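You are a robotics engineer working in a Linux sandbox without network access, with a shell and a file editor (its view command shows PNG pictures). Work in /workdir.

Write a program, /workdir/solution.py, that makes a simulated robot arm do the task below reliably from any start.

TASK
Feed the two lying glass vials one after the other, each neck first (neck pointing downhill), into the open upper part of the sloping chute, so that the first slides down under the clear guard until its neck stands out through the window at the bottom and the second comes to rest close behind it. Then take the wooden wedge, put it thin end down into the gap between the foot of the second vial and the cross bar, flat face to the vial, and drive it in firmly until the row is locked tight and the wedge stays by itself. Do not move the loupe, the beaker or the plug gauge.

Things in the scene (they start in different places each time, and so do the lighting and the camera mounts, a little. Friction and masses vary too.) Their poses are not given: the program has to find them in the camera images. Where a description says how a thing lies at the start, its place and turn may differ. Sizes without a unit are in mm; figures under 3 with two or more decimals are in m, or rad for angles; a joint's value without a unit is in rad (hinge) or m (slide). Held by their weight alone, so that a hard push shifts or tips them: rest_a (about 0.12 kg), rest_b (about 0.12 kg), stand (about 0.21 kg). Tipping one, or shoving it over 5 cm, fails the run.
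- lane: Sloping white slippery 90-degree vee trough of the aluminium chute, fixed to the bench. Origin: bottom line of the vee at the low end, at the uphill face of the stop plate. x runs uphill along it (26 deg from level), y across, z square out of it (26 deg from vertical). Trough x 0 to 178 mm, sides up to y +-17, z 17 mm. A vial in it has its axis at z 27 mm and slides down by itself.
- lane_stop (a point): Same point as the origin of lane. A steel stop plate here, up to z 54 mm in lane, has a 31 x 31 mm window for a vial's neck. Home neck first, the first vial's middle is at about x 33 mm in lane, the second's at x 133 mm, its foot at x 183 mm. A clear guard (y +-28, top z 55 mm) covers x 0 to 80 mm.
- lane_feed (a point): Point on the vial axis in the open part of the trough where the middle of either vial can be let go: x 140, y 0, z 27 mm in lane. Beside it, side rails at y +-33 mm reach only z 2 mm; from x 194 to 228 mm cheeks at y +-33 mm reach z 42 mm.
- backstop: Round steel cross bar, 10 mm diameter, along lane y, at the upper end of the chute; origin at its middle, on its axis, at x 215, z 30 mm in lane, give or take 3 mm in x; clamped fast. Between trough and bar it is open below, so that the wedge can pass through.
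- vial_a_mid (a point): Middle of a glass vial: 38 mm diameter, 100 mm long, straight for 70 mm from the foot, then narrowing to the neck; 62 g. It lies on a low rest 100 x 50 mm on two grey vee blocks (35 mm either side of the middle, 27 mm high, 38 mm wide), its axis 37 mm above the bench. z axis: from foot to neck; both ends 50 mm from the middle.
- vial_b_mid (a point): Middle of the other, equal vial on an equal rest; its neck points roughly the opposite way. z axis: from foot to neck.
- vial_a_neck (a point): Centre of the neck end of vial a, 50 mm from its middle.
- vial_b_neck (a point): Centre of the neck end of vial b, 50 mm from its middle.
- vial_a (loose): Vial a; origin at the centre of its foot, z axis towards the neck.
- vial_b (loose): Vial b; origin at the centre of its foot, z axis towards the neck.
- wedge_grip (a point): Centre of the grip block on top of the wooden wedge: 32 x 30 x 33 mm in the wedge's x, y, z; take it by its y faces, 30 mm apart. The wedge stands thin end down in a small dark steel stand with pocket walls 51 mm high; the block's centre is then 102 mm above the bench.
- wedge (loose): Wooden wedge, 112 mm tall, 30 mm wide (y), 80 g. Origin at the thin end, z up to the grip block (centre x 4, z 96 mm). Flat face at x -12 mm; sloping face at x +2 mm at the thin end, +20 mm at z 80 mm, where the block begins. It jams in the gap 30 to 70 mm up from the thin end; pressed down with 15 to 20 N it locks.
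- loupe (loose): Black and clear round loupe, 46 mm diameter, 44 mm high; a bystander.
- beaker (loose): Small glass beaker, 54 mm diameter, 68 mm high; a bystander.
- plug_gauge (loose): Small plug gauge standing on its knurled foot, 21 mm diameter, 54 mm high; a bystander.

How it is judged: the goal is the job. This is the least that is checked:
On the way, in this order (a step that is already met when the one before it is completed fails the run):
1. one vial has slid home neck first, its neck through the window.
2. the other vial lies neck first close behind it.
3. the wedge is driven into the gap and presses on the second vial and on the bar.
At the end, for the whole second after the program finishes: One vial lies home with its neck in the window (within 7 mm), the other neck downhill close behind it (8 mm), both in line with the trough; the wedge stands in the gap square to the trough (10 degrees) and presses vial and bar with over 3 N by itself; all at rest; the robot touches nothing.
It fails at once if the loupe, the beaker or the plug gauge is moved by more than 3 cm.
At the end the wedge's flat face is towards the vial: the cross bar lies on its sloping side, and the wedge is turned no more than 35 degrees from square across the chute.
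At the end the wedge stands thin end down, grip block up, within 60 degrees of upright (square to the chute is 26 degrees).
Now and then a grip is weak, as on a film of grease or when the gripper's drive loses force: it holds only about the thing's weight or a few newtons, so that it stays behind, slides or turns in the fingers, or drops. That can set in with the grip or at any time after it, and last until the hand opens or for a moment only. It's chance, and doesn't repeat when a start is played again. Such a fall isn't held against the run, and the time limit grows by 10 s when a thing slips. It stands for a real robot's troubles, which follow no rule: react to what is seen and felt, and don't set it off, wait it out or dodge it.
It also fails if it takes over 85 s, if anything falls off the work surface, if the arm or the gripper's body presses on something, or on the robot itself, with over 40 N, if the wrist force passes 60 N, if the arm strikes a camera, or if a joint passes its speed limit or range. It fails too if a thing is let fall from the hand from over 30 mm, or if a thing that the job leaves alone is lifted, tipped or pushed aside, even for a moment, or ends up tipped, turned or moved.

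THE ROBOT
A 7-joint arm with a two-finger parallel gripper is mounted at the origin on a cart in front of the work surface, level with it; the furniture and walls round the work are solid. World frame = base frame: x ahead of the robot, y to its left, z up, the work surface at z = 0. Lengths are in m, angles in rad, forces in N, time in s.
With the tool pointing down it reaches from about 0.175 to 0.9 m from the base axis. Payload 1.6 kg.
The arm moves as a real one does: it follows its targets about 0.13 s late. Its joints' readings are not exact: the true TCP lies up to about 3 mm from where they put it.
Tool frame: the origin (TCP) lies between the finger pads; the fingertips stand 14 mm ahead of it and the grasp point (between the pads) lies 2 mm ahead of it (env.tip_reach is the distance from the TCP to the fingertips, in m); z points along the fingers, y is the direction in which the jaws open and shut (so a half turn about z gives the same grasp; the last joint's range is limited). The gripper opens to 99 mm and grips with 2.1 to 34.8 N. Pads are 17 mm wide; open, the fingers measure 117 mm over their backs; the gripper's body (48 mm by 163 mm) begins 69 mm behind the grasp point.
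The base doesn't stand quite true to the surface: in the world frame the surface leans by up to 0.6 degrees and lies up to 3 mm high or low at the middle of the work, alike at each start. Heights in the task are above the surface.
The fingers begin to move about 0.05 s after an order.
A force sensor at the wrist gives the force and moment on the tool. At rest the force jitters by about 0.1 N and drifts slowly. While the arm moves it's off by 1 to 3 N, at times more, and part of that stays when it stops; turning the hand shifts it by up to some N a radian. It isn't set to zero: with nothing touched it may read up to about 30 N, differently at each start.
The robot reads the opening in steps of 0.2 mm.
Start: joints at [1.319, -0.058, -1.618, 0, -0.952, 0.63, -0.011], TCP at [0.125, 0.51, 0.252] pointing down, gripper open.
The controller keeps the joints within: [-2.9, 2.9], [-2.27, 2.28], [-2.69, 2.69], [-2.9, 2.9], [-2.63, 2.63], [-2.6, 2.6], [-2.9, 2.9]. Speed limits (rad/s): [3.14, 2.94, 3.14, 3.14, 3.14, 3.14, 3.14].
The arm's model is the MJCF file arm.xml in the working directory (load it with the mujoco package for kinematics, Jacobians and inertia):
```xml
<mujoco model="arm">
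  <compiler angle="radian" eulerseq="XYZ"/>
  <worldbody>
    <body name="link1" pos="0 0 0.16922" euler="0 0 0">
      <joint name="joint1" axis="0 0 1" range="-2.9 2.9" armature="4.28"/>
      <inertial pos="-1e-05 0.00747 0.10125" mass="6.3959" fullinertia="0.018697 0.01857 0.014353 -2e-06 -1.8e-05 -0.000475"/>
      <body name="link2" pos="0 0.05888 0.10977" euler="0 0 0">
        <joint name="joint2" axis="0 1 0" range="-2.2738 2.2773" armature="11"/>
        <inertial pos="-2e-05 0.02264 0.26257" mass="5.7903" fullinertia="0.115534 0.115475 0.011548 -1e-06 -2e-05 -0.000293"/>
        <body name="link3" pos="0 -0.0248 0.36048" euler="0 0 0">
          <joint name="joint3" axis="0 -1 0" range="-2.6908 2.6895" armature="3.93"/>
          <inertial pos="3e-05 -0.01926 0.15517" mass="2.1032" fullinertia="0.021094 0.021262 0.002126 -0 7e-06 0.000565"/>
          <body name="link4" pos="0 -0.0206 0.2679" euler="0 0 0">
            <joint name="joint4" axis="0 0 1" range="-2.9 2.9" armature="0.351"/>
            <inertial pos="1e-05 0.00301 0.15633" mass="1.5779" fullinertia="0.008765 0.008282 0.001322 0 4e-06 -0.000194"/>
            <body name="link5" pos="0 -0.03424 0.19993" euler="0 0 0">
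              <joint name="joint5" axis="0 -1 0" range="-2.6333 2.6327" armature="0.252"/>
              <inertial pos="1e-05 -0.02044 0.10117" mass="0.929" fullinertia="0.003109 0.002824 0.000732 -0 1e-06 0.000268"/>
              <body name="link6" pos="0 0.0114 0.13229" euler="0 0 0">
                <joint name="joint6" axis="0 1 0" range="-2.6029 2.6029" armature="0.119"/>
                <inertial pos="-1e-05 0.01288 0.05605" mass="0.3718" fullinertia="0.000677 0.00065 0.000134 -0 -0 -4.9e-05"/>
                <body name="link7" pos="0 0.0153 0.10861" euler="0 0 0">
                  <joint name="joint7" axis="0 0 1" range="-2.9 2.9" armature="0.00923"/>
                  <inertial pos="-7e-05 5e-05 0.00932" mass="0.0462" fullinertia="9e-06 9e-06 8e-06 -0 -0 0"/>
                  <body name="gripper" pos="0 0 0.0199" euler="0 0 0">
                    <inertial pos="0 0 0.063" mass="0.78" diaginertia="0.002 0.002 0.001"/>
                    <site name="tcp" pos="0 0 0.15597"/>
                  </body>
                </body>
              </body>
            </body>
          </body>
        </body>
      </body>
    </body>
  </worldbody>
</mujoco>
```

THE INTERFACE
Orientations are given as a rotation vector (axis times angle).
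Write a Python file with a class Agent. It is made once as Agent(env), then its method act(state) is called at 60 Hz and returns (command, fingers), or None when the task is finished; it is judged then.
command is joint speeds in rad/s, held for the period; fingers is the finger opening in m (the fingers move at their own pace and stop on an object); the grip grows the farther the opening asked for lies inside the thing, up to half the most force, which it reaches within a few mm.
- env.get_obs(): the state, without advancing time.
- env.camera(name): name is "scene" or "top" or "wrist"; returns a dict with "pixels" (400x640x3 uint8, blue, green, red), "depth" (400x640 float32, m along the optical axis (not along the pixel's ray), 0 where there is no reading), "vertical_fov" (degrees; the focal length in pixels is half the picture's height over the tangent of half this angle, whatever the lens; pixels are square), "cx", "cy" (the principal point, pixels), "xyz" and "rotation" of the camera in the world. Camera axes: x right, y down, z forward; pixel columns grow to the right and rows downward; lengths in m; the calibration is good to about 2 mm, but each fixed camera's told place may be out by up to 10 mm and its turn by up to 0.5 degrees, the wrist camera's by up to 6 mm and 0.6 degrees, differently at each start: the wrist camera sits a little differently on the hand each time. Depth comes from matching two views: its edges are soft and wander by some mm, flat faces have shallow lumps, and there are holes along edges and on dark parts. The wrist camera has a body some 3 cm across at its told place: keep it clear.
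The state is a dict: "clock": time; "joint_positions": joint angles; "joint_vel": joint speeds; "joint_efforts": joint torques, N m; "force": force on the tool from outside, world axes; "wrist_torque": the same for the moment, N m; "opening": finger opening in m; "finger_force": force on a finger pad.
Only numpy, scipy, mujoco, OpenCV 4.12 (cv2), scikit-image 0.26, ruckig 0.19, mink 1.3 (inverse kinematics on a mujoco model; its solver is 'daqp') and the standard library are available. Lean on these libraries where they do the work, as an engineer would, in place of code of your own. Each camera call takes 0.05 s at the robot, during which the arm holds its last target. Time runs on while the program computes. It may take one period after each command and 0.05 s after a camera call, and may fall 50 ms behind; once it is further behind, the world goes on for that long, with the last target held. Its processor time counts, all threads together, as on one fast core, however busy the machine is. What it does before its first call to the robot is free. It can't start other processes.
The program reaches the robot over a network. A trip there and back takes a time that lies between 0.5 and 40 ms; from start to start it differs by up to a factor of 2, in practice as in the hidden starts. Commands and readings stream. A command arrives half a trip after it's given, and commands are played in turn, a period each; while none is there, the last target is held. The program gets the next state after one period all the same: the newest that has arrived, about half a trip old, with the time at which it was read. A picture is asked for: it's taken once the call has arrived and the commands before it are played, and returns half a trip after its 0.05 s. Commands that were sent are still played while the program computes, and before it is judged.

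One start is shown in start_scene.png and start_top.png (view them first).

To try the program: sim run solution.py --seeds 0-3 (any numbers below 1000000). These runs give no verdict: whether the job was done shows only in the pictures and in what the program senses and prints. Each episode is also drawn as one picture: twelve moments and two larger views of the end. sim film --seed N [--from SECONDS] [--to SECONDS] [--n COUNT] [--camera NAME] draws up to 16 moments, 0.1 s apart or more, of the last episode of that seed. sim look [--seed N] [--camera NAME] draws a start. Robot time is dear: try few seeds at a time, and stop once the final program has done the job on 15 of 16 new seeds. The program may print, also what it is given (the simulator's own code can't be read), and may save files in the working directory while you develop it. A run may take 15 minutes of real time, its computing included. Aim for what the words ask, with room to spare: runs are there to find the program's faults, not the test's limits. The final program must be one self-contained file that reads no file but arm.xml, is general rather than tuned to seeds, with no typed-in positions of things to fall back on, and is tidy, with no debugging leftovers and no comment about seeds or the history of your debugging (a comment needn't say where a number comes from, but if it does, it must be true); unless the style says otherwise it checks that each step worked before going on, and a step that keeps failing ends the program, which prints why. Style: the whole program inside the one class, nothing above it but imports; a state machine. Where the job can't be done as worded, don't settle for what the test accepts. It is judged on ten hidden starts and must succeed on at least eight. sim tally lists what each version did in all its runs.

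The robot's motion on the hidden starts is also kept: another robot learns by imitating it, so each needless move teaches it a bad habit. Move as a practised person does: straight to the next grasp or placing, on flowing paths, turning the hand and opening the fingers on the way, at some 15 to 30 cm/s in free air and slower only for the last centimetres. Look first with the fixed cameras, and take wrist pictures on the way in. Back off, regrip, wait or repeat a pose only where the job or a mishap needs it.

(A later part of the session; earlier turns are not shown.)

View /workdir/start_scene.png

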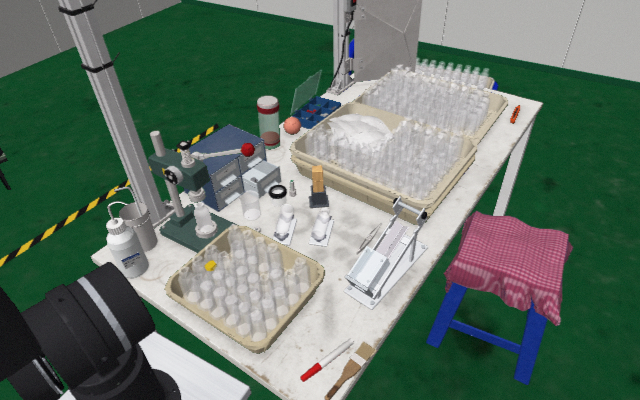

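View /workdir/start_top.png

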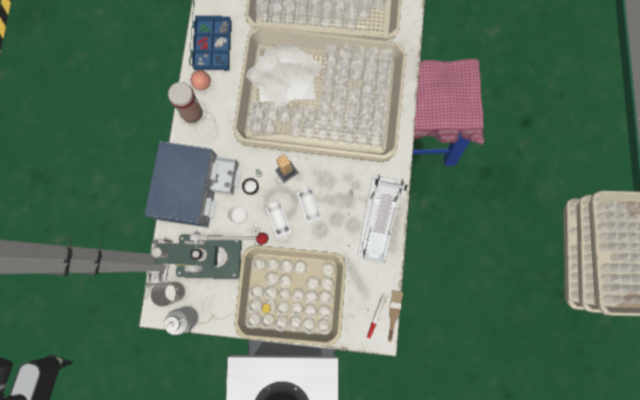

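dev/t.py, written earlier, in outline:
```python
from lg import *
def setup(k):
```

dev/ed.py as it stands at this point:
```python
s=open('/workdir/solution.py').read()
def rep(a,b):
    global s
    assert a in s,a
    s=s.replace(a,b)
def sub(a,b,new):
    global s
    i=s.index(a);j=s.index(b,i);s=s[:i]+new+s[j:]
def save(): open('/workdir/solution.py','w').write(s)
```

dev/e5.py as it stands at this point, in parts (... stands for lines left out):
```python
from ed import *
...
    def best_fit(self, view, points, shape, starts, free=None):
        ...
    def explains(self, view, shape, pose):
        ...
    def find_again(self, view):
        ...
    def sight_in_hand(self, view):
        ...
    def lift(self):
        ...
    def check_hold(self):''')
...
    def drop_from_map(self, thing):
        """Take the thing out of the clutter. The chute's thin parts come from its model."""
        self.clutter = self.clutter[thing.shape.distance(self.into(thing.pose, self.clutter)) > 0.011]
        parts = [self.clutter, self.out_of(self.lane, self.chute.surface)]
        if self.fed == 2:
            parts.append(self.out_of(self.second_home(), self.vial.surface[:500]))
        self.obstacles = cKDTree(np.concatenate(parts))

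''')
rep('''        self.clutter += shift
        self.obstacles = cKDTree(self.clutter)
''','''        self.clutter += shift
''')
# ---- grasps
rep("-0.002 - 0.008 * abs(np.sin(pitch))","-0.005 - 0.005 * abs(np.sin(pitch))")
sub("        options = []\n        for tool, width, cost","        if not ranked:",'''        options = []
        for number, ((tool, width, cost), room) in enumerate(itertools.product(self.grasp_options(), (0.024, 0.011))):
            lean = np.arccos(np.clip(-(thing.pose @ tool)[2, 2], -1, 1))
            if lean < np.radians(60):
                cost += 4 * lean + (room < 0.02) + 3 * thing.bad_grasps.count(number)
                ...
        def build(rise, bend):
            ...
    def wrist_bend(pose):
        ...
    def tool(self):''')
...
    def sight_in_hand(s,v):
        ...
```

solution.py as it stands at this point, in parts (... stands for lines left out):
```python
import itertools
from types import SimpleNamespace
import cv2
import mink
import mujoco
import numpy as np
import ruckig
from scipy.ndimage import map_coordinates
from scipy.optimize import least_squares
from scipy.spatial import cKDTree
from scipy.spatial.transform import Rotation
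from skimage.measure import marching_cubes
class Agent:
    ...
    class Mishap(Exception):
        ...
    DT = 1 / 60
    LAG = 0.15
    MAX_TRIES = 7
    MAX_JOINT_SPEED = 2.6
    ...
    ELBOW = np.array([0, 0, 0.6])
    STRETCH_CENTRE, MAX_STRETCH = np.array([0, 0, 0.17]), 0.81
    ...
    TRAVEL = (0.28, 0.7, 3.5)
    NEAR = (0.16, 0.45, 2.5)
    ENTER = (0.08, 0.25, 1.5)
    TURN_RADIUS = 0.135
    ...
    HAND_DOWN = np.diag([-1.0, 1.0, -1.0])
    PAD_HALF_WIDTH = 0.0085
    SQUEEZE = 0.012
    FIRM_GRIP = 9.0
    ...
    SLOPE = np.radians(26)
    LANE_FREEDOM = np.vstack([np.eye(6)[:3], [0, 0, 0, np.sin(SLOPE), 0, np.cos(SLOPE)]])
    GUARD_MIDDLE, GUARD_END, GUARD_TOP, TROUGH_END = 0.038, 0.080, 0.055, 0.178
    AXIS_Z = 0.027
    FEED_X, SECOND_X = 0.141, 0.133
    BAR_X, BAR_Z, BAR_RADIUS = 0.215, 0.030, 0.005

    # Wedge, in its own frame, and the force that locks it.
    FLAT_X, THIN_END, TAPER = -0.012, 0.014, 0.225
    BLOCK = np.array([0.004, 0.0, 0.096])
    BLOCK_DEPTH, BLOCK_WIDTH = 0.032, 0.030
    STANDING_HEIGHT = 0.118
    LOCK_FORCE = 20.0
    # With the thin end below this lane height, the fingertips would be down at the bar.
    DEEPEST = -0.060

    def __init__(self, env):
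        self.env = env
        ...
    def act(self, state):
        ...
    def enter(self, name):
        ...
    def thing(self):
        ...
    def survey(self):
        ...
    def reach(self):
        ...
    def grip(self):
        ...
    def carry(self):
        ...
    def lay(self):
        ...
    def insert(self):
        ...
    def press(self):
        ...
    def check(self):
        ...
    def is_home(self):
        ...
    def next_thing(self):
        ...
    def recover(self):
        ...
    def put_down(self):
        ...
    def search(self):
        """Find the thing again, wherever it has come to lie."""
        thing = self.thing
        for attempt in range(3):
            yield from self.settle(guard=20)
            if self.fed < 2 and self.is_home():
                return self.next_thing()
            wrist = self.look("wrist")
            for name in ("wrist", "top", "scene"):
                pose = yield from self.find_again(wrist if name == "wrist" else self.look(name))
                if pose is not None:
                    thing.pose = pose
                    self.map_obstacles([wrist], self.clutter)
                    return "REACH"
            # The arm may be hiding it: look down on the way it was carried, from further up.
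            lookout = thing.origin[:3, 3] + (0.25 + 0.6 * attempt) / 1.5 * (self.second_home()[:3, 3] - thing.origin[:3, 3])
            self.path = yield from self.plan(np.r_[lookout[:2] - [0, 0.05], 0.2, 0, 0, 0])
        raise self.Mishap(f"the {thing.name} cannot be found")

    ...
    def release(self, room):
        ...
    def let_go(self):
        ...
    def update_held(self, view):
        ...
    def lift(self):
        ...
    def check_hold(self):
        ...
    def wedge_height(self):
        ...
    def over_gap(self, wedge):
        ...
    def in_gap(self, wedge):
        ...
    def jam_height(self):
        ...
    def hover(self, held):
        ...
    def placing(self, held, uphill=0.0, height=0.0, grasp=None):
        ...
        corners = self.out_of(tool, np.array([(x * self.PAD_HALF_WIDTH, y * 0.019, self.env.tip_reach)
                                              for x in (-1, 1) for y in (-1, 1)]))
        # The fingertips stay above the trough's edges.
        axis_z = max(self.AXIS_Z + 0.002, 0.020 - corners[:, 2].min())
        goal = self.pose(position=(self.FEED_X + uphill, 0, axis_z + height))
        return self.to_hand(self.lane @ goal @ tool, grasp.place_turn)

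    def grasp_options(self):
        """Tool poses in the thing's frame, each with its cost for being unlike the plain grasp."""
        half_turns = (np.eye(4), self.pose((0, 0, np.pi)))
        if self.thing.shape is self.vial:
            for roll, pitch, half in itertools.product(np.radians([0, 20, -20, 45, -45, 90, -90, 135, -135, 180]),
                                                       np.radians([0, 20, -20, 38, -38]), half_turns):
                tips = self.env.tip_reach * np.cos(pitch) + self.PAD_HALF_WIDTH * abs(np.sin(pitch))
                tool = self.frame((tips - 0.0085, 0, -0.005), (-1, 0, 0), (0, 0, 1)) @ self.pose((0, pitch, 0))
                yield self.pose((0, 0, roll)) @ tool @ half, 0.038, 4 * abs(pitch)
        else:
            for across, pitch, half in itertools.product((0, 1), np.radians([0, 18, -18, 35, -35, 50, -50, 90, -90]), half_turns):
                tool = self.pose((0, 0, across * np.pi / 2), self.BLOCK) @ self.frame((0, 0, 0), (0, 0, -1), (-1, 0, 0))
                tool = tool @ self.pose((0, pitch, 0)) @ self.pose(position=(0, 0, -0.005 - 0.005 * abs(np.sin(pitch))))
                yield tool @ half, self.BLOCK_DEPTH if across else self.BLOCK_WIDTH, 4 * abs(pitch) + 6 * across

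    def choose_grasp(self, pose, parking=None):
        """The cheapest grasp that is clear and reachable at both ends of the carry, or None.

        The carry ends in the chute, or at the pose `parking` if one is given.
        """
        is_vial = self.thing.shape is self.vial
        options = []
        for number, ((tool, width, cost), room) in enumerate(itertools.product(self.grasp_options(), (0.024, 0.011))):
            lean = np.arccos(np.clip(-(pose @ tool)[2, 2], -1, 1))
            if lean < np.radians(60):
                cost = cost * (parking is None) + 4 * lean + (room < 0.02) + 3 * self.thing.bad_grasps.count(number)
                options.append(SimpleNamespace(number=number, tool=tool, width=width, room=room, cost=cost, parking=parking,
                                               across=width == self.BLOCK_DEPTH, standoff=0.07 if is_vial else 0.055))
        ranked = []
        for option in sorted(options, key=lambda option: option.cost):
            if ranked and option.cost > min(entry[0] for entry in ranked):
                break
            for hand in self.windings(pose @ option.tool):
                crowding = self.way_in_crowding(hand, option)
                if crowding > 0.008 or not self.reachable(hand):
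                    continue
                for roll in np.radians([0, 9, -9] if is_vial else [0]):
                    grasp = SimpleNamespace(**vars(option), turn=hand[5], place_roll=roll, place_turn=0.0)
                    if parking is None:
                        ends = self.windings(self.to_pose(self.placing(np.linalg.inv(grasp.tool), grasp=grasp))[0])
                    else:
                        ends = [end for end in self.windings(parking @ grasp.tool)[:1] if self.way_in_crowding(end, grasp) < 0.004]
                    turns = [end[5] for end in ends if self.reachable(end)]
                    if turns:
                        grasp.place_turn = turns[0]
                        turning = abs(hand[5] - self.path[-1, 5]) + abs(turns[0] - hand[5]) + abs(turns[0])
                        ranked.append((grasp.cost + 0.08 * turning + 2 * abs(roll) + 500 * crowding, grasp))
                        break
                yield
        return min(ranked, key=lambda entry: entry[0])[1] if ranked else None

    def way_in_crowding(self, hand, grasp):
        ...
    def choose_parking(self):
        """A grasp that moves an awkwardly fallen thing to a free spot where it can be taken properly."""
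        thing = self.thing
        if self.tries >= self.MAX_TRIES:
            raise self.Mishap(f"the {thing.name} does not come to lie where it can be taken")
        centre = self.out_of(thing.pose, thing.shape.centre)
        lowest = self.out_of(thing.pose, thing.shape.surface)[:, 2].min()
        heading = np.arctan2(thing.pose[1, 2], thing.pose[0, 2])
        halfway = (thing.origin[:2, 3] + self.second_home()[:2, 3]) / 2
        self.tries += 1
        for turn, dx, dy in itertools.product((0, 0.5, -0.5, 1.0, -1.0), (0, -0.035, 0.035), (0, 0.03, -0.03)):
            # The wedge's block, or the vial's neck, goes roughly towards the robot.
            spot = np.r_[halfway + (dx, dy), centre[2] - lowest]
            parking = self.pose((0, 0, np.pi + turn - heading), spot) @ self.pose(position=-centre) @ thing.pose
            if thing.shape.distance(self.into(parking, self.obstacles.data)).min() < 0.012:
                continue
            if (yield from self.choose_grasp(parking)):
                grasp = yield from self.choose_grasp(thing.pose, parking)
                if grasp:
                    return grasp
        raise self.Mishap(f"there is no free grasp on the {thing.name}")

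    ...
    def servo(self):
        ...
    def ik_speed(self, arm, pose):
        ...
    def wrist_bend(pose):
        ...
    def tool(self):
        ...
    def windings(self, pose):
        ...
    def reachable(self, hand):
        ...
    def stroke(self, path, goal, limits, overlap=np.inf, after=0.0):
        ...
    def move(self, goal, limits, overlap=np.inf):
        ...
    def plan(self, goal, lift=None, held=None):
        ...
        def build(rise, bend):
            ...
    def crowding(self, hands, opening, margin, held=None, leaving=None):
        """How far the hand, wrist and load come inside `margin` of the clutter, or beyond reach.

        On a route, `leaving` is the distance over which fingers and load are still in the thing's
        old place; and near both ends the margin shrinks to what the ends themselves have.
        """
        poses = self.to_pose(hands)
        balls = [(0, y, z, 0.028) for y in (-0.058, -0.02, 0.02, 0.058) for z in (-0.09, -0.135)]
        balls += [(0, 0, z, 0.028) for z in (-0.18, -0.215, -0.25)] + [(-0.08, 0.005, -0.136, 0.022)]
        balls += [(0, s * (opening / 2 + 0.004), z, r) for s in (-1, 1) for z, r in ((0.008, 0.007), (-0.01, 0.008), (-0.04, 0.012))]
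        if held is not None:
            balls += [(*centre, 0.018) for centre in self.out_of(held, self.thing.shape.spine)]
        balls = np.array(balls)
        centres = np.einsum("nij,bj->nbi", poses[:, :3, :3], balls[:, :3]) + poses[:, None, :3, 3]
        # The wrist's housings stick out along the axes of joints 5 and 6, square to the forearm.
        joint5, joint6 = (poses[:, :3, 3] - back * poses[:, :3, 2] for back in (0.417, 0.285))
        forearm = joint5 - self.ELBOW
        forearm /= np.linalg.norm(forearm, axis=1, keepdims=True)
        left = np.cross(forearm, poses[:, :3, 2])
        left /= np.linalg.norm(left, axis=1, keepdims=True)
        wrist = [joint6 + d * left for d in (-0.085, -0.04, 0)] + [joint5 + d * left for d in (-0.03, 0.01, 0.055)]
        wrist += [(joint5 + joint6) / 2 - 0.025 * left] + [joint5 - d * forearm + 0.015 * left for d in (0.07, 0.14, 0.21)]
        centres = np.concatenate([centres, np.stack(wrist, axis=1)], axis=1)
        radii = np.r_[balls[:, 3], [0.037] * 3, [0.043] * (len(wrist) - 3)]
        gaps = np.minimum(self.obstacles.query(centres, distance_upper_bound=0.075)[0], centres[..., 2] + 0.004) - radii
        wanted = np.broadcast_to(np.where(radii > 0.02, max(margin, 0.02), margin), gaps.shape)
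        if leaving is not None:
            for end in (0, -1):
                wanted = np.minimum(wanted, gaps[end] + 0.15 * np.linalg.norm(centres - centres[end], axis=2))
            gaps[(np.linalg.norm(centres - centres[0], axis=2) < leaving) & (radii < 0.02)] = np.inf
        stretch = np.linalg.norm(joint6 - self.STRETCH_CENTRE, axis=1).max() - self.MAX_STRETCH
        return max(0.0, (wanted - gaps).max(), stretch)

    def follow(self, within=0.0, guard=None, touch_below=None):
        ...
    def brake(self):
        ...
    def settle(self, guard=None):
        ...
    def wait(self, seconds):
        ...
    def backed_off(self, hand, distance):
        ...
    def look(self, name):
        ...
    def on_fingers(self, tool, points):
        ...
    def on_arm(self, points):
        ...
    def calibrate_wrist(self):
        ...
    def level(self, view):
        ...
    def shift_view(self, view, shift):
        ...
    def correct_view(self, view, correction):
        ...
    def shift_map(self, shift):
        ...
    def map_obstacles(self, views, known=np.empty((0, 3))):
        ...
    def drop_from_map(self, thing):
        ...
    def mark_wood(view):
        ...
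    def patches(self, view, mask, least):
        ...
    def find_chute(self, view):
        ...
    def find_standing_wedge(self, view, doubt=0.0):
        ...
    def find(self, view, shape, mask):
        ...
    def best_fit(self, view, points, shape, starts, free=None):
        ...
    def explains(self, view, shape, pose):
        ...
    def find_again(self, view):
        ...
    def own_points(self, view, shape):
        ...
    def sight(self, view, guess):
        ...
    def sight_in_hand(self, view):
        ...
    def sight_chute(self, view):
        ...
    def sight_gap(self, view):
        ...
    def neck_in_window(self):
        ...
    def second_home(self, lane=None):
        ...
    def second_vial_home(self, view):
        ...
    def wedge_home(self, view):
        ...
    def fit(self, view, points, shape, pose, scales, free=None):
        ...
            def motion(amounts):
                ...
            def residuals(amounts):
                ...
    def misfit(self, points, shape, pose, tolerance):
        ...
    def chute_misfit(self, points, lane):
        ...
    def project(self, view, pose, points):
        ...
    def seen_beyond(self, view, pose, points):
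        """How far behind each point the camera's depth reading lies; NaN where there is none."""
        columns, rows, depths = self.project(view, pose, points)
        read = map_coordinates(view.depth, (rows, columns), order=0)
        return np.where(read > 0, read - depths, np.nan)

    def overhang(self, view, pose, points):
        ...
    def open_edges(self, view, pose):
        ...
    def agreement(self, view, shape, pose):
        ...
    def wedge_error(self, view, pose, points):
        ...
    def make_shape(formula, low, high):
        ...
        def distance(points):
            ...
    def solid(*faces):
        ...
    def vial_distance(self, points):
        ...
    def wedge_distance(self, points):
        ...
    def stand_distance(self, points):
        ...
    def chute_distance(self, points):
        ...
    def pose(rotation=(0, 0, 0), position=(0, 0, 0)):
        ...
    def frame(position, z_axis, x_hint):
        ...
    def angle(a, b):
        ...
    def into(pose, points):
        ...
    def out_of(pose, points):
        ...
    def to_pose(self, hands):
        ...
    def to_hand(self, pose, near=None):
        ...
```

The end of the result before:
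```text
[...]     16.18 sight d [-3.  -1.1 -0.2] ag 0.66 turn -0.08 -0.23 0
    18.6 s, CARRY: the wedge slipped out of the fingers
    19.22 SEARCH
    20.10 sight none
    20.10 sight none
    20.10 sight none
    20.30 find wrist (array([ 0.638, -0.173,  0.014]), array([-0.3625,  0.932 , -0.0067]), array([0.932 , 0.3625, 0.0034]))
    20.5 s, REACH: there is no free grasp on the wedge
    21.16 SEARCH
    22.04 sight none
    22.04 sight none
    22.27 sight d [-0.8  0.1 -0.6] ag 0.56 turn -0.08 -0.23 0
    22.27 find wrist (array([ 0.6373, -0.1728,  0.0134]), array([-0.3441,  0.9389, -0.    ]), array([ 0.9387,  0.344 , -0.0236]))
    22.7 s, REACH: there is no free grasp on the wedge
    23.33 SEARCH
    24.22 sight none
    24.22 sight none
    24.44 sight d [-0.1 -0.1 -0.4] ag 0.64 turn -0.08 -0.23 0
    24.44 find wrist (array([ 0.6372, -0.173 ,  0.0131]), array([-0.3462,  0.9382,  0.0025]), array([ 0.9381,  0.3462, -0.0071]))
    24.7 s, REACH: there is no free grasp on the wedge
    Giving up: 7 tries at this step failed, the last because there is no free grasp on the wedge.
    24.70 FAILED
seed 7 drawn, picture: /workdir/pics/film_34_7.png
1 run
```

```bash
cd /workdir; cat > dev/t5.py <<'E'
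from t import *
a,view,Q=setup(24)
for th in a.todo[:2]: a.drop_from_map(th)
a.todo=a.todo[2:];a.drop_from_map(a.thing);i=[i for i,q in enumerate(Q) if q[3]=='SEARCH'][0]
v=view(i);a.thing.pose,_=run(a.find_again(v));a.map_obstacles([v],a.clutter);a.drop_from_map(a.thing);a.path=a.to_hand(a.tool())[None]
ow,orc,oc=a.way_in_crowding,a.reachable,a.choose_grasp
def w(h,g):
    r=ow(h,g)
    if g.room>.02: print('  n',g.number,h.round(2),'crowd %.3f'%r)
    return r
def rc(h):
    r=orc(h);print('      reach',h.round(2),r);return r
def c(p,k=None):
    print('choose',p[:3,3],p[:3,2],k is not None);return (yield from oc(p,k))
a.way_in_crowding,a.reachable,a.choose_grasp=w,rc,c
run(a.choose_grasp(a.thing.pose))
try: run(a.choose_parking())
except Exception as e: print(e)
sheet(24,[i])
E
python dev/t5.py | head -90
```

View /workdir/pics/a.png

```text
choose [ 0.638 -0.173  0.014] [-0.3625  0.932  -0.0067] False
  n 52 [ 0.6  -0.08  0.02 -0.9  -0.35  1.94] crowd 0.062
  n 54 [ 0.6  -0.08  0.02 -0.9  -0.35 -1.2 ] crowd 0.062
  n 60 [ 0.6  -0.08  0.02 -0.66 -0.26  1.94] crowd 0.026
  n 62 [ 0.6  -0.08  0.02 -0.66 -0.26 -1.2 ] crowd 0.026
  n 68 [ 0.61 -0.08  0.02 -0.   -0.01  1.94] crowd 0.016
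  n 70 [ 0.61 -0.08  0.02 -0.   -0.01 -1.2 ] crowd 0.016
choose [ 0.6671 -0.2048  0.0158] [-1.      0.     -0.0067] False
  n 52 [ 0.56 -0.2   0.02  0.   -0.97 -3.14] crowd 0.045
  n 52 [ 0.56 -0.2   0.02  0.   -0.97  3.14] crowd 0.045
  n 54 [ 0.56 -0.2   0.02  0.   -0.97 -0.  ] crowd 0.045
  n 60 [ 0.57 -0.2   0.02  0.   -0.7  -3.14] crowd 0.047
  n 60 [ 0.57 -0.2   0.02  0.   -0.7   3.14] crowd 0.047
  n 62 [ 0.57 -0.2   0.02  0.   -0.7  -0.  ] crowd 0.047
  n 68 [ 0.57 -0.2   0.03  0.   -0.01 -3.14] crowd 0.047
  n 68 [ 0.57 -0.2   0.03  0.   -0.01  3.14] crowd 0.047
  n 70 [ 0.57 -0.2   0.03  0.   -0.01  0.  ] crowd 0.047
choose [ 0.6671 -0.1748  0.0158] [-1.      0.     -0.0067] False
  n 52 [ 0.56 -0.17  0.02  0.   -0.97 -3.14] crowd 0.046
  n 52 [ 0.56 -0.17  0.02  0.   -0.97  3.14] crowd 0.046
  n 54 [ 0.56 -0.17  0.02  0.   -0.97 -0.  ] crowd 0.046
  n 60 [ 0.57 -0.17  0.02  0.   -0.7  -3.14] crowd 0.039
  n 60 [ 0.57 -0.17  0.02  0.   -0.7   3.14] crowd 0.039
  n 62 [ 0.57 -0.17  0.02  0.   -0.7  -0.  ] crowd 0.039
  n 68 [ 0.57 -0.17  0.03  0.   -0.01 -3.14] crowd 0.038
  n 68 [ 0.57 -0.17  0.03  0.   -0.01  3.14] crowd 0.038
  n 70 [ 0.57 -0.17  0.03  0.   -0.01  0.  ] crowd 0.038
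choose [ 0.6321 -0.2048  0.0158] [-1.      0.     -0.0067] False
  n 52 [ 0.53 -0.2   0.02  0.   -0.97 -3.14] crowd 0.045
  n 52 [ 0.53 -0.2   0.02  0.   -0.97  3.14] crowd 0.045
  n 54 [ 0.53 -0.2   0.02  0.   -0.97 -0.  ] crowd 0.045
  n 60 [ 0.53 -0.2   0.02  0.   -0.7  -3.14] crowd 0.046
  n 60 [ 0.53 -0.2   0.02  0.   -0.7   3.14] crowd 0.046
  n 62 [ 0.53 -0.2   0.02  0.   -0.7  -0.  ] crowd 0.046
  n 68 [ 0.54 -0.2   0.03  0.   -0.01 -3.14] crowd 0.047
  n 68 [ 0.54 -0.2   0.03  0.   -0.01  3.14] crowd 0.047
  n 70 [ 0.54 -0.2   0.03  0.   -0.01  0.  ] crowd 0.047
choose [ 0.7021 -0.2048  0.0158] [-1.      0.     -0.0067] False
  n 52 [ 0.6  -0.2   0.02  0.   -0.97 -3.14] crowd 0.044
  n 52 [ 0.6  -0.2   0.02  0.   -0.97  3.14] crowd 0.044
  n 54 [ 0.6  -0.2   0.02  0.   -0.97 -0.  ] crowd 0.044
  n 60 [ 0.6  -0.2   0.02  0.   -0.7  -3.14] crowd 0.045
  n 60 [ 0.6  -0.2   0.02  0.   -0.7   3.14] crowd 0.045
  n 62 [ 0.6  -0.2   0.02  0.   -0.7  -0.  ] crowd 0.045
  n 68 [ 0.61 -0.2   0.03  0.   -0.01 -3.14] crowd 0.045
  n 68 [ 0.61 -0.2   0.03  0.   -0.01  3.14] crowd 0.045
  n 70 [ 0.61 -0.2   0.03  0.   -0.01  0.  ] crowd 0.045
choose [ 0.7021 -0.1748  0.0158] [-1.      0.     -0.0067] False
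  n 52 [ 0.6  -0.17  0.02  0.   -0.97 -3.14] crowd 0.042
  n 52 [ 0.6  -0.17  0.02  0.   -0.97  3.14] crowd 0.042
  n 54 [ 0.6  -0.17  0.02  0.   -0.97 -0.  ] crowd 0.042
  n 60 [ 0.6  -0.17  0.02  0.   -0.7  -3.14] crowd 0.030
  n 60 [ 0.6  -0.17  0.02  0.   -0.7   3.14] crowd 0.030
  n 62 [ 0.6  -0.17  0.02  0.   -0.7  -0.  ] crowd 0.030
  n 68 [ 0.61 -0.17  0.03  0.   -0.01 -3.14] crowd 0.024
  n 68 [ 0.61 -0.17  0.03  0.   -0.01  3.14] crowd 0.024
  n 70 [ 0.61 -0.17  0.03  0.   -0.01  0.  ] crowd 0.024
choose [ 0.6272 -0.1475  0.0158] [-0.8776 -0.4794 -0.0067] False
  n 52 [ 0.54 -0.19  0.02  0.47 -0.85 -2.64] crowd 0.046
  n 54 [ 0.54 -0.19  0.02  0.47 -0.85  0.5 ] crowd 0.046
  n 60 [ 0.54 -0.19  0.02  0.34 -0.62 -2.64] crowd 0.046
  n 62 [ 0.54 -0.19  0.02  0.34 -0.62  0.5 ] crowd 0.046
  n 68 [ 0.54 -0.19  0.03  0.01 -0.   -2.64] crowd 0.035
  n 70 [ 0.54 -0.19  0.03  0.01 -0.    0.5 ] crowd 0.035
choose [ 0.6584 -0.2311  0.0158] [-0.8776  0.4794 -0.0067] False
  n 52 [ 0.57 -0.18  0.02 -0.46 -0.85  2.64] crowd 0.034
  n 52 [ 0.57 -0.18  0.02 -0.46 -0.85 -3.64] crowd 0.034
  n 54 [ 0.57 -0.18  0.02 -0.46 -0.85 -0.5 ] crowd 0.023
  n 60 [ 0.57 -0.18  0.02 -0.34 -0.62  2.64] crowd 0.030
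  n 60 [ 0.57 -0.18  0.02 -0.34 -0.62 -3.64] crowd 0.030
  n 62 [ 0.57 -0.18  0.02 -0.34 -0.62 -0.5 ] crowd 0.012
  n 68 [ 0.58 -0.18  0.03 -0.   -0.01  2.64] crowd 0.043
  n 68 [ 0.58 -0.18  0.03 -0.   -0.01 -3.64] crowd 0.043
  n 70 [ 0.58 -0.18  0.03 -0.   -0.01 -0.5 ] crowd 0.043
choose [ 0.6934 -0.2311  0.0158] [-0.8776  0.4794 -0.0067] False
  n 52 [ 0.61 -0.18  0.02 -0.46 -0.85  2.64] crowd 0.039
  n 52 [ 0.61 -0.18  0.02 -0.46 -0.85 -3.64] crowd 0.039
  n 54 [ 0.61 -0.18  0.02 -0.46 -0.85 -0.5 ] crowd 0.007
      reach [ 0.61 -0.18  0.02 -0.46 -0.85 -0.5 ] False
  n 60 [ 0.61 -0.18  0.02 -0.34 -0.62  2.64] crowd 0.015
  n 60 [ 0.61 -0.18  0.02 -0.34 -0.62 -3.64] crowd 0.015
  n 62 [ 0.61 -0.18  0.02 -0.34 -0.62 -0.5 ] crowd 0.005
      reach [ 0.61 -0.18  0.02 -0.34 -0.62 -0.5 ] True
      reach [ 0.57 -0.29  0.21  0.8  -0.53 -1.59] True
  n 68 [ 0.61 -0.18  0.03 -0.   -0.01  2.64] crowd 0.023
  n 68 [ 0.61 -0.18  0.03 -0.   -0.01 -3.64] crowd 0.023
  n 70 [ 0.61 -0.18  0.03 -0.   -0.01 -0.5 ] crowd 0.023
      reach [ 0.61 -0.18  0.02 -0.46 -0.85 -0.5 ] False
      reach [ 0.61 -0.18  0.02 -0.34 -0.62 -0.5 ] True
      reach [ 0.57 -0.29  0.21  0.8  -0.53 -1.59] True
```

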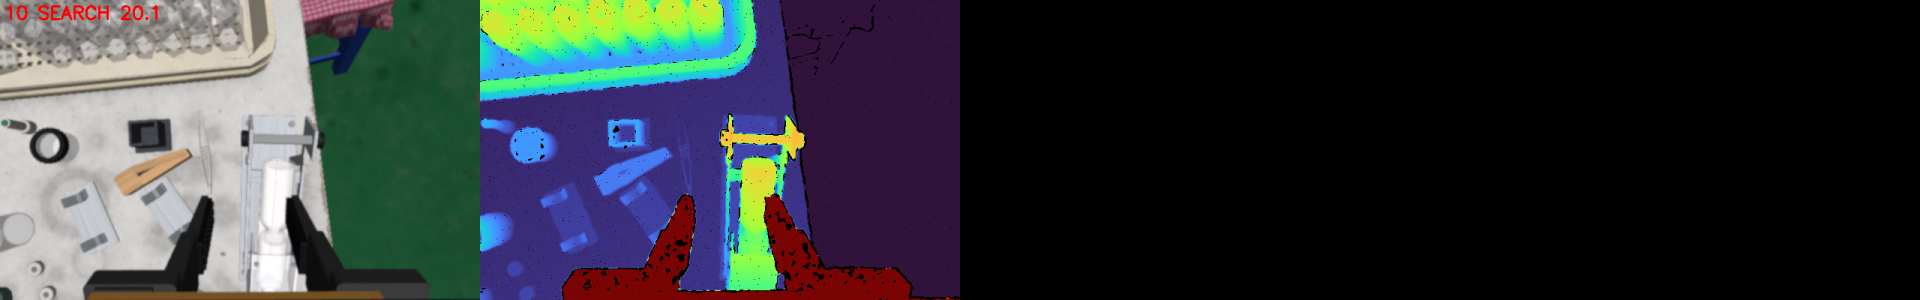

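```bash
cd /workdir/dev; cat > e12.py <<'E'
from ed import *
rep('''                    self.map_obstacles([wrist], self.clutter)
''','''                    gone = self.seen_beyond(wrist, np.eye(4), self.clutter) > 0.012
                    self.map_obstacles([wrist], self.clutter[~gone])
''')
rep("return np.where(read > 0, read - depths, np.nan)","return np.where((read > 0) & (depths > 0), read - depths, np.nan)")
rep("        halfway = (thing.origin[:2, 3] + self.second_home()[:2, 3]) / 2\n","        middle = 0.6 * thing.origin[:2, 3] + 0.4 * self.second_home()[:2, 3]\n")
rep("itertools.product((0, 0.5, -0.5, 1.0, -1.0), (0, -0.035, 0.035), (0, 0.03, -0.03))","itertools.product((-0.5, 0, -0.9, 0.5), (0, 0.03, -0.03, -0.06), (0, 0.03, -0.03, 0.06, -0.06))")
rep("np.r_[halfway +","np.r_[middle +")
save()
E
python e12.py; cd ..; sed -i 's/a.map_obstacles(\[v\],a.clutter)/a.map_obstacles([v],a.clutter[~(a.seen_beyond(v,np.eye(4),a.clutter)>.012)])/' dev/t5.py; python dev/t5.py > /tmp/o; head -9 /tmp/o; grep -c choose /tmp/o; tail -22 /tmp/o
```

```text
choose [ 0.638 -0.173  0.014] [-0.3625  0.932  -0.0067] False
  n 52 [ 0.6  -0.08  0.02 -0.9  -0.35  1.94] crowd 0.062
  n 54 [ 0.6  -0.08  0.02 -0.9  -0.35 -1.2 ] crowd 0.062
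  n 60 [ 0.6  -0.08  0.02 -0.66 -0.26  1.94] crowd 0.026
  n 62 [ 0.6  -0.08  0.02 -0.66 -0.26 -1.2 ] crowd 0.026
  n 68 [ 0.61 -0.08  0.02 -0.   -0.01  1.94] crowd 0.016
  n 70 [ 0.61 -0.08  0.02 -0.   -0.01 -1.2 ] crowd 0.016
choose [ 0.6712 -0.2155  0.0158] [-0.8776  0.4794 -0.0067] False
  n 52 [ 0.58 -0.16  0.02 -0.46 -0.85  2.64] crowd 0.037
29
choose [ 0.705  -0.1918  0.0158] [-0.8776 -0.4794 -0.0067] False
  n 52 [ 0.61 -0.24  0.02  0.47 -0.85 -2.64] crowd 0.047
  n 54 [ 0.61 -0.24  0.02  0.47 -0.85  0.5 ] crowd 0.047
  n 60 [ 0.61 -0.24  0.02  0.34 -0.62 -2.64] crowd 0.047
  n 62 [ 0.61 -0.24  0.02  0.34 -0.62  0.5 ] crowd 0.047
  n 68 [ 0.62 -0.23  0.03  0.01 -0.   -2.64] crowd 0.046
  n 70 [ 0.62 -0.23  0.03  0.01 -0.    0.5 ] crowd 0.046
choose [ 0.705  -0.2218  0.0158] [-0.8776 -0.4794 -0.0067] False
  n 52 [ 0.61 -0.27  0.02  0.47 -0.85 -2.64] crowd 0.047
  n 54 [ 0.61 -0.27  0.02  0.47 -0.85  0.5 ] crowd 0.047
  n 60 [ 0.61 -0.27  0.02  0.34 -0.62 -2.64] crowd 0.047
  n 62 [ 0.61 -0.27  0.02  0.34 -0.62  0.5 ] crowd 0.047
  n 68 [ 0.62 -0.26  0.03  0.01 -0.   -2.64] crowd 0.046
  n 70 [ 0.62 -0.26  0.03  0.01 -0.    0.5 ] crowd 0.046
choose [ 0.645  -0.1618  0.0158] [-0.8776 -0.4794 -0.0067] False
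  n 52 [ 0.55 -0.21  0.02  0.47 -0.85 -2.64] crowd 0.047
  n 54 [ 0.55 -0.21  0.02  0.47 -0.85  0.5 ] crowd 0.047
  n 60 [ 0.55 -0.21  0.02  0.34 -0.62 -2.64] crowd 0.047
  n 62 [ 0.55 -0.21  0.02  0.34 -0.62  0.5 ] crowd 0.047
  n 68 [ 0.56 -0.2   0.03  0.01 -0.   -2.64] crowd 0.042
  n 70 [ 0.56 -0.2   0.03  0.01 -0.    0.5 ] crowd 0.042
there is no free grasp on the wedge
```

```bash
cd /workdir/dev; cat > e13.py <<'E'
from ed import *
sub("    def grasp_options","    def choose_grasp",'''    def grasp_options(self, parking):
        """Tool pose in the thing's frame, width, and cost for being unlike the plain grasp."""
        half_turns = (np.eye(4), self.pose((0, 0, np.pi)))
        if self.thing.shape is self.vial:
            rolls = np.radians([0, 20, -20, 45, -45, 90, -90, 135, -135, 180])
            for roll, pitch, half in itertools.product(rolls, np.radians([0, 20, -20, 38, -38]), half_turns):
                # Near the centre of mass, with the fingertips 8.5 mm past the axis.
                tips = self.env.tip_reach * np.cos(pitch) + self.PAD_HALF_WIDTH * abs(np.sin(pitch))
                tool = self.frame((tips - 0.0085, 0, -0.005), (-1, 0, 0), (0, 0, 1)) @ self.pose((0, pitch, 0))
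                yield self.pose((0, 0, roll)) @ tool @ half, self.VIAL_WIDTH, 4 * abs(pitch)
            return
        # For parking, the wedge may be taken square from the side anywhere along its length.
        heights = (0.096, 0.07, 0.045) if parking else (0.096,)
        pitches = np.radians([90, -90] if parking else [0, 18, -18, 35, -35, 50, -50])
        for z, across, pitch, half in itertools.product(heights, (0, 1), pitches, half_turns):
            thickness = self.THIN_END + self.TAPER * min(z, 0.08)
            tool = self.pose((0, 0, across * np.pi / 2), (self.FLAT_X + thickness / 2, 0, z))
            tool = tool @ self.frame((0, 0, 0), (0, 0, -1), (-1, 0, 0)) @ self.pose((0, pitch, 0))
            tool = tool @ self.pose(position=(0, 0, -0.005 - 0.005 * abs(np.sin(pitch))))
            cost = 20 * abs(z - 0.07) if parking else 4 * abs(pitch) + 6 * across
            yield tool @ half, thickness if across else self.WEDGE_WIDTH, cost

''')
rep("itertools.product(self.grasp_options(), (0.024, 0.011))","itertools.product(self.grasp_options(parking is not None), (0.024, 0.011))")
rep("cost = cost * (parking is None) + 4 * lean","cost += 4 * lean")
rep("across=width == self.BLOCK_DEPTH","across=not is_vial and width != self.WEDGE_WIDTH")
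rep("    BLOCK_DEPTH, BLOCK_WIDTH = 0.032, 0.030\n","    WEDGE_WIDTH = 0.030\n")
rep("    # Wedge, in its own","    VIAL_WIDTH = 0.038\n\n    # Wedge, in its own")
rep("        return max(0.0, (wanted - gaps).max(), stretch)","        self.dbg=(np.unravel_index((wanted-gaps).argmax(),gaps.shape),self.obstacles.data[self.obstacles.query(centres.reshape(-1,3)[(wanted-gaps).argmax()])[1]])\n        return max(0.0, (wanted - gaps).max(), stretch)")
save()
E
python e13.py; cd ..; sed -i "s/'crowd %.3f'%r)/'crowd %.3f'%r,a.dbg)/" dev/t5.py; python dev/t5.py | sed 's/np.int64//g' > /tmp/o; head -5 /tmp/o; grep -c choose /tmp/o; grep -A30 "True$" /tmp/o | grep -A25 "choose.*True" | head -40; tail -3 /tmp/o; sed -i '/self.dbg=/d' solution.py
```

```text
choose [ 0.638 -0.173  0.014] [-0.3625  0.932  -0.0067] False
  n 44 [ 0.6  -0.08  0.02 -0.9  -0.35  1.94] crowd 0.062 (((1), (23)), array([0.4402, 0.267 , 0.2231]))
  n 46 [ 0.6  -0.08  0.02 -0.9  -0.35 -1.2 ] crowd 0.062 (((1), (23)), array([0.4402, 0.267 , 0.2231]))
  n 52 [ 0.6  -0.08  0.02 -0.66 -0.26  1.94] crowd 0.026 (((0), (23)), array([0.4424, 0.1987, 0.2931]))
  n 54 [ 0.6  -0.08  0.02 -0.66 -0.26 -1.2 ] crowd 0.026 (((0), (23)), array([0.4424, 0.1987, 0.2931]))
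29
choose [ 0.638 -0.173  0.014] [-0.3625  0.932  -0.0067] True
  n 28 [ 0.62 -0.11  0.02 -0.   -0.01  1.94] crowd 0.022 (((3), (18)), array([ 0.565 , -0.1932,  0.3406]))
  n 30 [ 0.62 -0.11  0.02 -0.   -0.01 -1.2 ] crowd 0.022 (((3), (18)), array([ 0.565 , -0.1932,  0.3406]))
  n 44 [ 0.62 -0.13  0.02 -0.   -0.01  1.94] crowd 0.015 (((3), (18)), array([ 0.565 , -0.1932,  0.3406]))
  n 46 [ 0.62 -0.13  0.02 -0.   -0.01 -1.2 ] crowd 0.015 (((3), (18)), array([ 0.565 , -0.1932,  0.3406]))
  n 12 [ 0.61 -0.08  0.02 -0.   -0.01  1.94] crowd 0.016 (((3), (18)), array([ 0.565 , -0.1932,  0.3406]))
  n 14 [ 0.61 -0.08  0.02 -0.   -0.01 -1.2 ] crowd 0.016 (((3), (18)), array([ 0.565 , -0.1932,  0.3406]))
choose [ 0.6712 -0.2455  0.0158] [-0.8776  0.4794 -0.0067] False
  n 44 [ 0.58 -0.19  0.02 -0.46 -0.85  2.64] crowd 0.039 (((1), (11)), array([ 0.4364, -0.1176,  0.0402]))
  n 44 [ 0.58 -0.19  0.02 -0.46 -0.85 -3.64] crowd 0.039 (((1), (11)), array([ 0.4364, -0.1176,  0.0402]))
  n 46 [ 0.58 -0.19  0.02 -0.46 -0.85 -0.5 ] crowd 0.020 (((0), (0)), array([ 0.49  , -0.2294,  0.0515]))
  n 52 [ 0.58 -0.19  0.02 -0.34 -0.62  2.64] crowd 0.032 (((0), (11)), array([ 0.4438, -0.1276,  0.0667]))
  n 52 [ 0.58 -0.19  0.02 -0.34 -0.62 -3.64] crowd 0.032 (((0), (11)), array([ 0.4438, -0.1276,  0.0667]))
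  n 54 [ 0.58 -0.19  0.02 -0.34 -0.62 -0.5 ] crowd 0.022 (((0), (0)), array([ 0.5016, -0.2422,  0.0946]))
choose [ 0.6712 -0.2755  0.0158] [-0.8776  0.4794 -0.0067] False
  n 44 [ 0.58 -0.22  0.02 -0.46 -0.85  2.64] crowd 0.040 (((4), (6)), array([ 0.4577, -0.2296,  0.096 ]))
  n 44 [ 0.58 -0.22  0.02 -0.46 -0.85 -3.64] crowd 0.040 (((4), (6)), array([ 0.4577, -0.2296,  0.096 ]))
  n 46 [ 0.58 -0.22  0.02 -0.46 -0.85 -0.5 ] crowd 0.040 (((4), (0)), array([ 0.4577, -0.2296,  0.096 ]))
  n 52 [ 0.58 -0.22  0.02 -0.34 -0.62  2.64] crowd 0.046 (((1), (6)), array([ 0.499 , -0.2415,  0.0984]))
  n 52 [ 0.58 -0.22  0.02 -0.34 -0.62 -3.64] crowd 0.046 (((1), (6)), array([ 0.499 , -0.2415,  0.0984]))
  n 54 [ 0.58 -0.22  0.02 -0.34 -0.62 -0.5 ] crowd 0.046 (((1), (0)), array([ 0.499 , -0.2415,  0.0984]))
choose [ 0.7012 -0.2155  0.0158] [-0.8776  0.4794 -0.0067] False
  n 44 [ 0.61 -0.16  0.02 -0.46 -0.85  2.64] crowd 0.037 (((4), (11)), array([ 0.4421, -0.0778,  0.053 ]))
  n 44 [ 0.61 -0.16  0.02 -0.46 -0.85 -3.64] crowd 0.037 (((4), (11)), array([ 0.4421, -0.0778,  0.053 ]))
  n 46 [ 0.61 -0.16  0.02 -0.46 -0.85 -0.5 ] crowd 0.004 (((5), (1)), array([ 0.4131, -0.1306,  0.1022]))
      reach [ 0.61 -0.16  0.02 -0.46 -0.85 -0.5 ] True
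--
choose [ 0.638 -0.173  0.014] [-0.3625  0.932  -0.0067] True
  n 28 [ 0.62 -0.11  0.02 -0.   -0.01  1.94] crowd 0.022 (((3), (18)), array([ 0.565 , -0.1932,  0.3406]))
  n 30 [ 0.62 -0.11  0.02 -0.   -0.01 -1.2 ] crowd 0.022 (((3), (18)), array([ 0.565 , -0.1932,  0.3406]))
  n 44 [ 0.62 -0.13  0.02 -0.   -0.01  1.94] crowd 0.015 (((3), (18)), array([ 0.565 , -0.1932,  0.3406]))
  n 46 [ 0.62 -0.13  0.02 -0.   -0.01 -1.2 ] crowd 0.015 (((3), (18)), array([ 0.565 , -0.1932,  0.3406]))
  n 12 [ 0.61 -0.08  0.02 -0.   -0.01  1.94] crowd 0.016 (((3), (18)), array([ 0.565 , -0.1932,  0.3406]))
  n 14 [ 0.61 -0.08  0.02 -0.   -0.01 -1.2 ] crowd 0.016 (((3), (18)), array([ 0.565 , -0.1932,  0.3406]))
choose [ 0.7012 -0.2455  0.0158] [-0.8776  0.4794 -0.0067] False
  n 44 [ 0.61 -0.19  0.02 -0.46 -0.85  2.64] crowd 0.040 (((3), (11)), array([ 0.4503, -0.109 ,  0.0478]))
  n 44 [ 0.61 -0.19  0.02 -0.46 -0.85 -3.64] crowd 0.040 (((3), (11)), array([ 0.4503, -0.109 ,  0.0478]))
  n 46 [ 0.61 -0.19  0.02 -0.46 -0.85 -0.5 ] crowd 0.019 (((0), (0)), array([ 0.5124, -0.236 ,  0.0637]))
  n 52 [ 0.61 -0.19  0.02 -0.34 -0.62  2.64] crowd 0.019 (((0), (6)), array([ 0.5365, -0.2416,  0.0758]))
  n 52 [ 0.61 -0.19  0.02 -0.34 -0.62 -3.64] crowd 0.019 (((0), (6)), array([ 0.5365, -0.2416,  0.0758]))
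  n 52 [ 0.55 -0.21  0.02  0.34 -0.62 -2.64] crowd 0.047 (((0), (6)), array([ 0.531 , -0.2853,  0.0892]))
  n 54 [ 0.55 -0.21  0.02  0.34 -0.62  0.5 ] crowd 0.047 (((0), (0)), array([ 0.531 , -0.2853,  0.0892]))
there is no free grasp on the wedge
```

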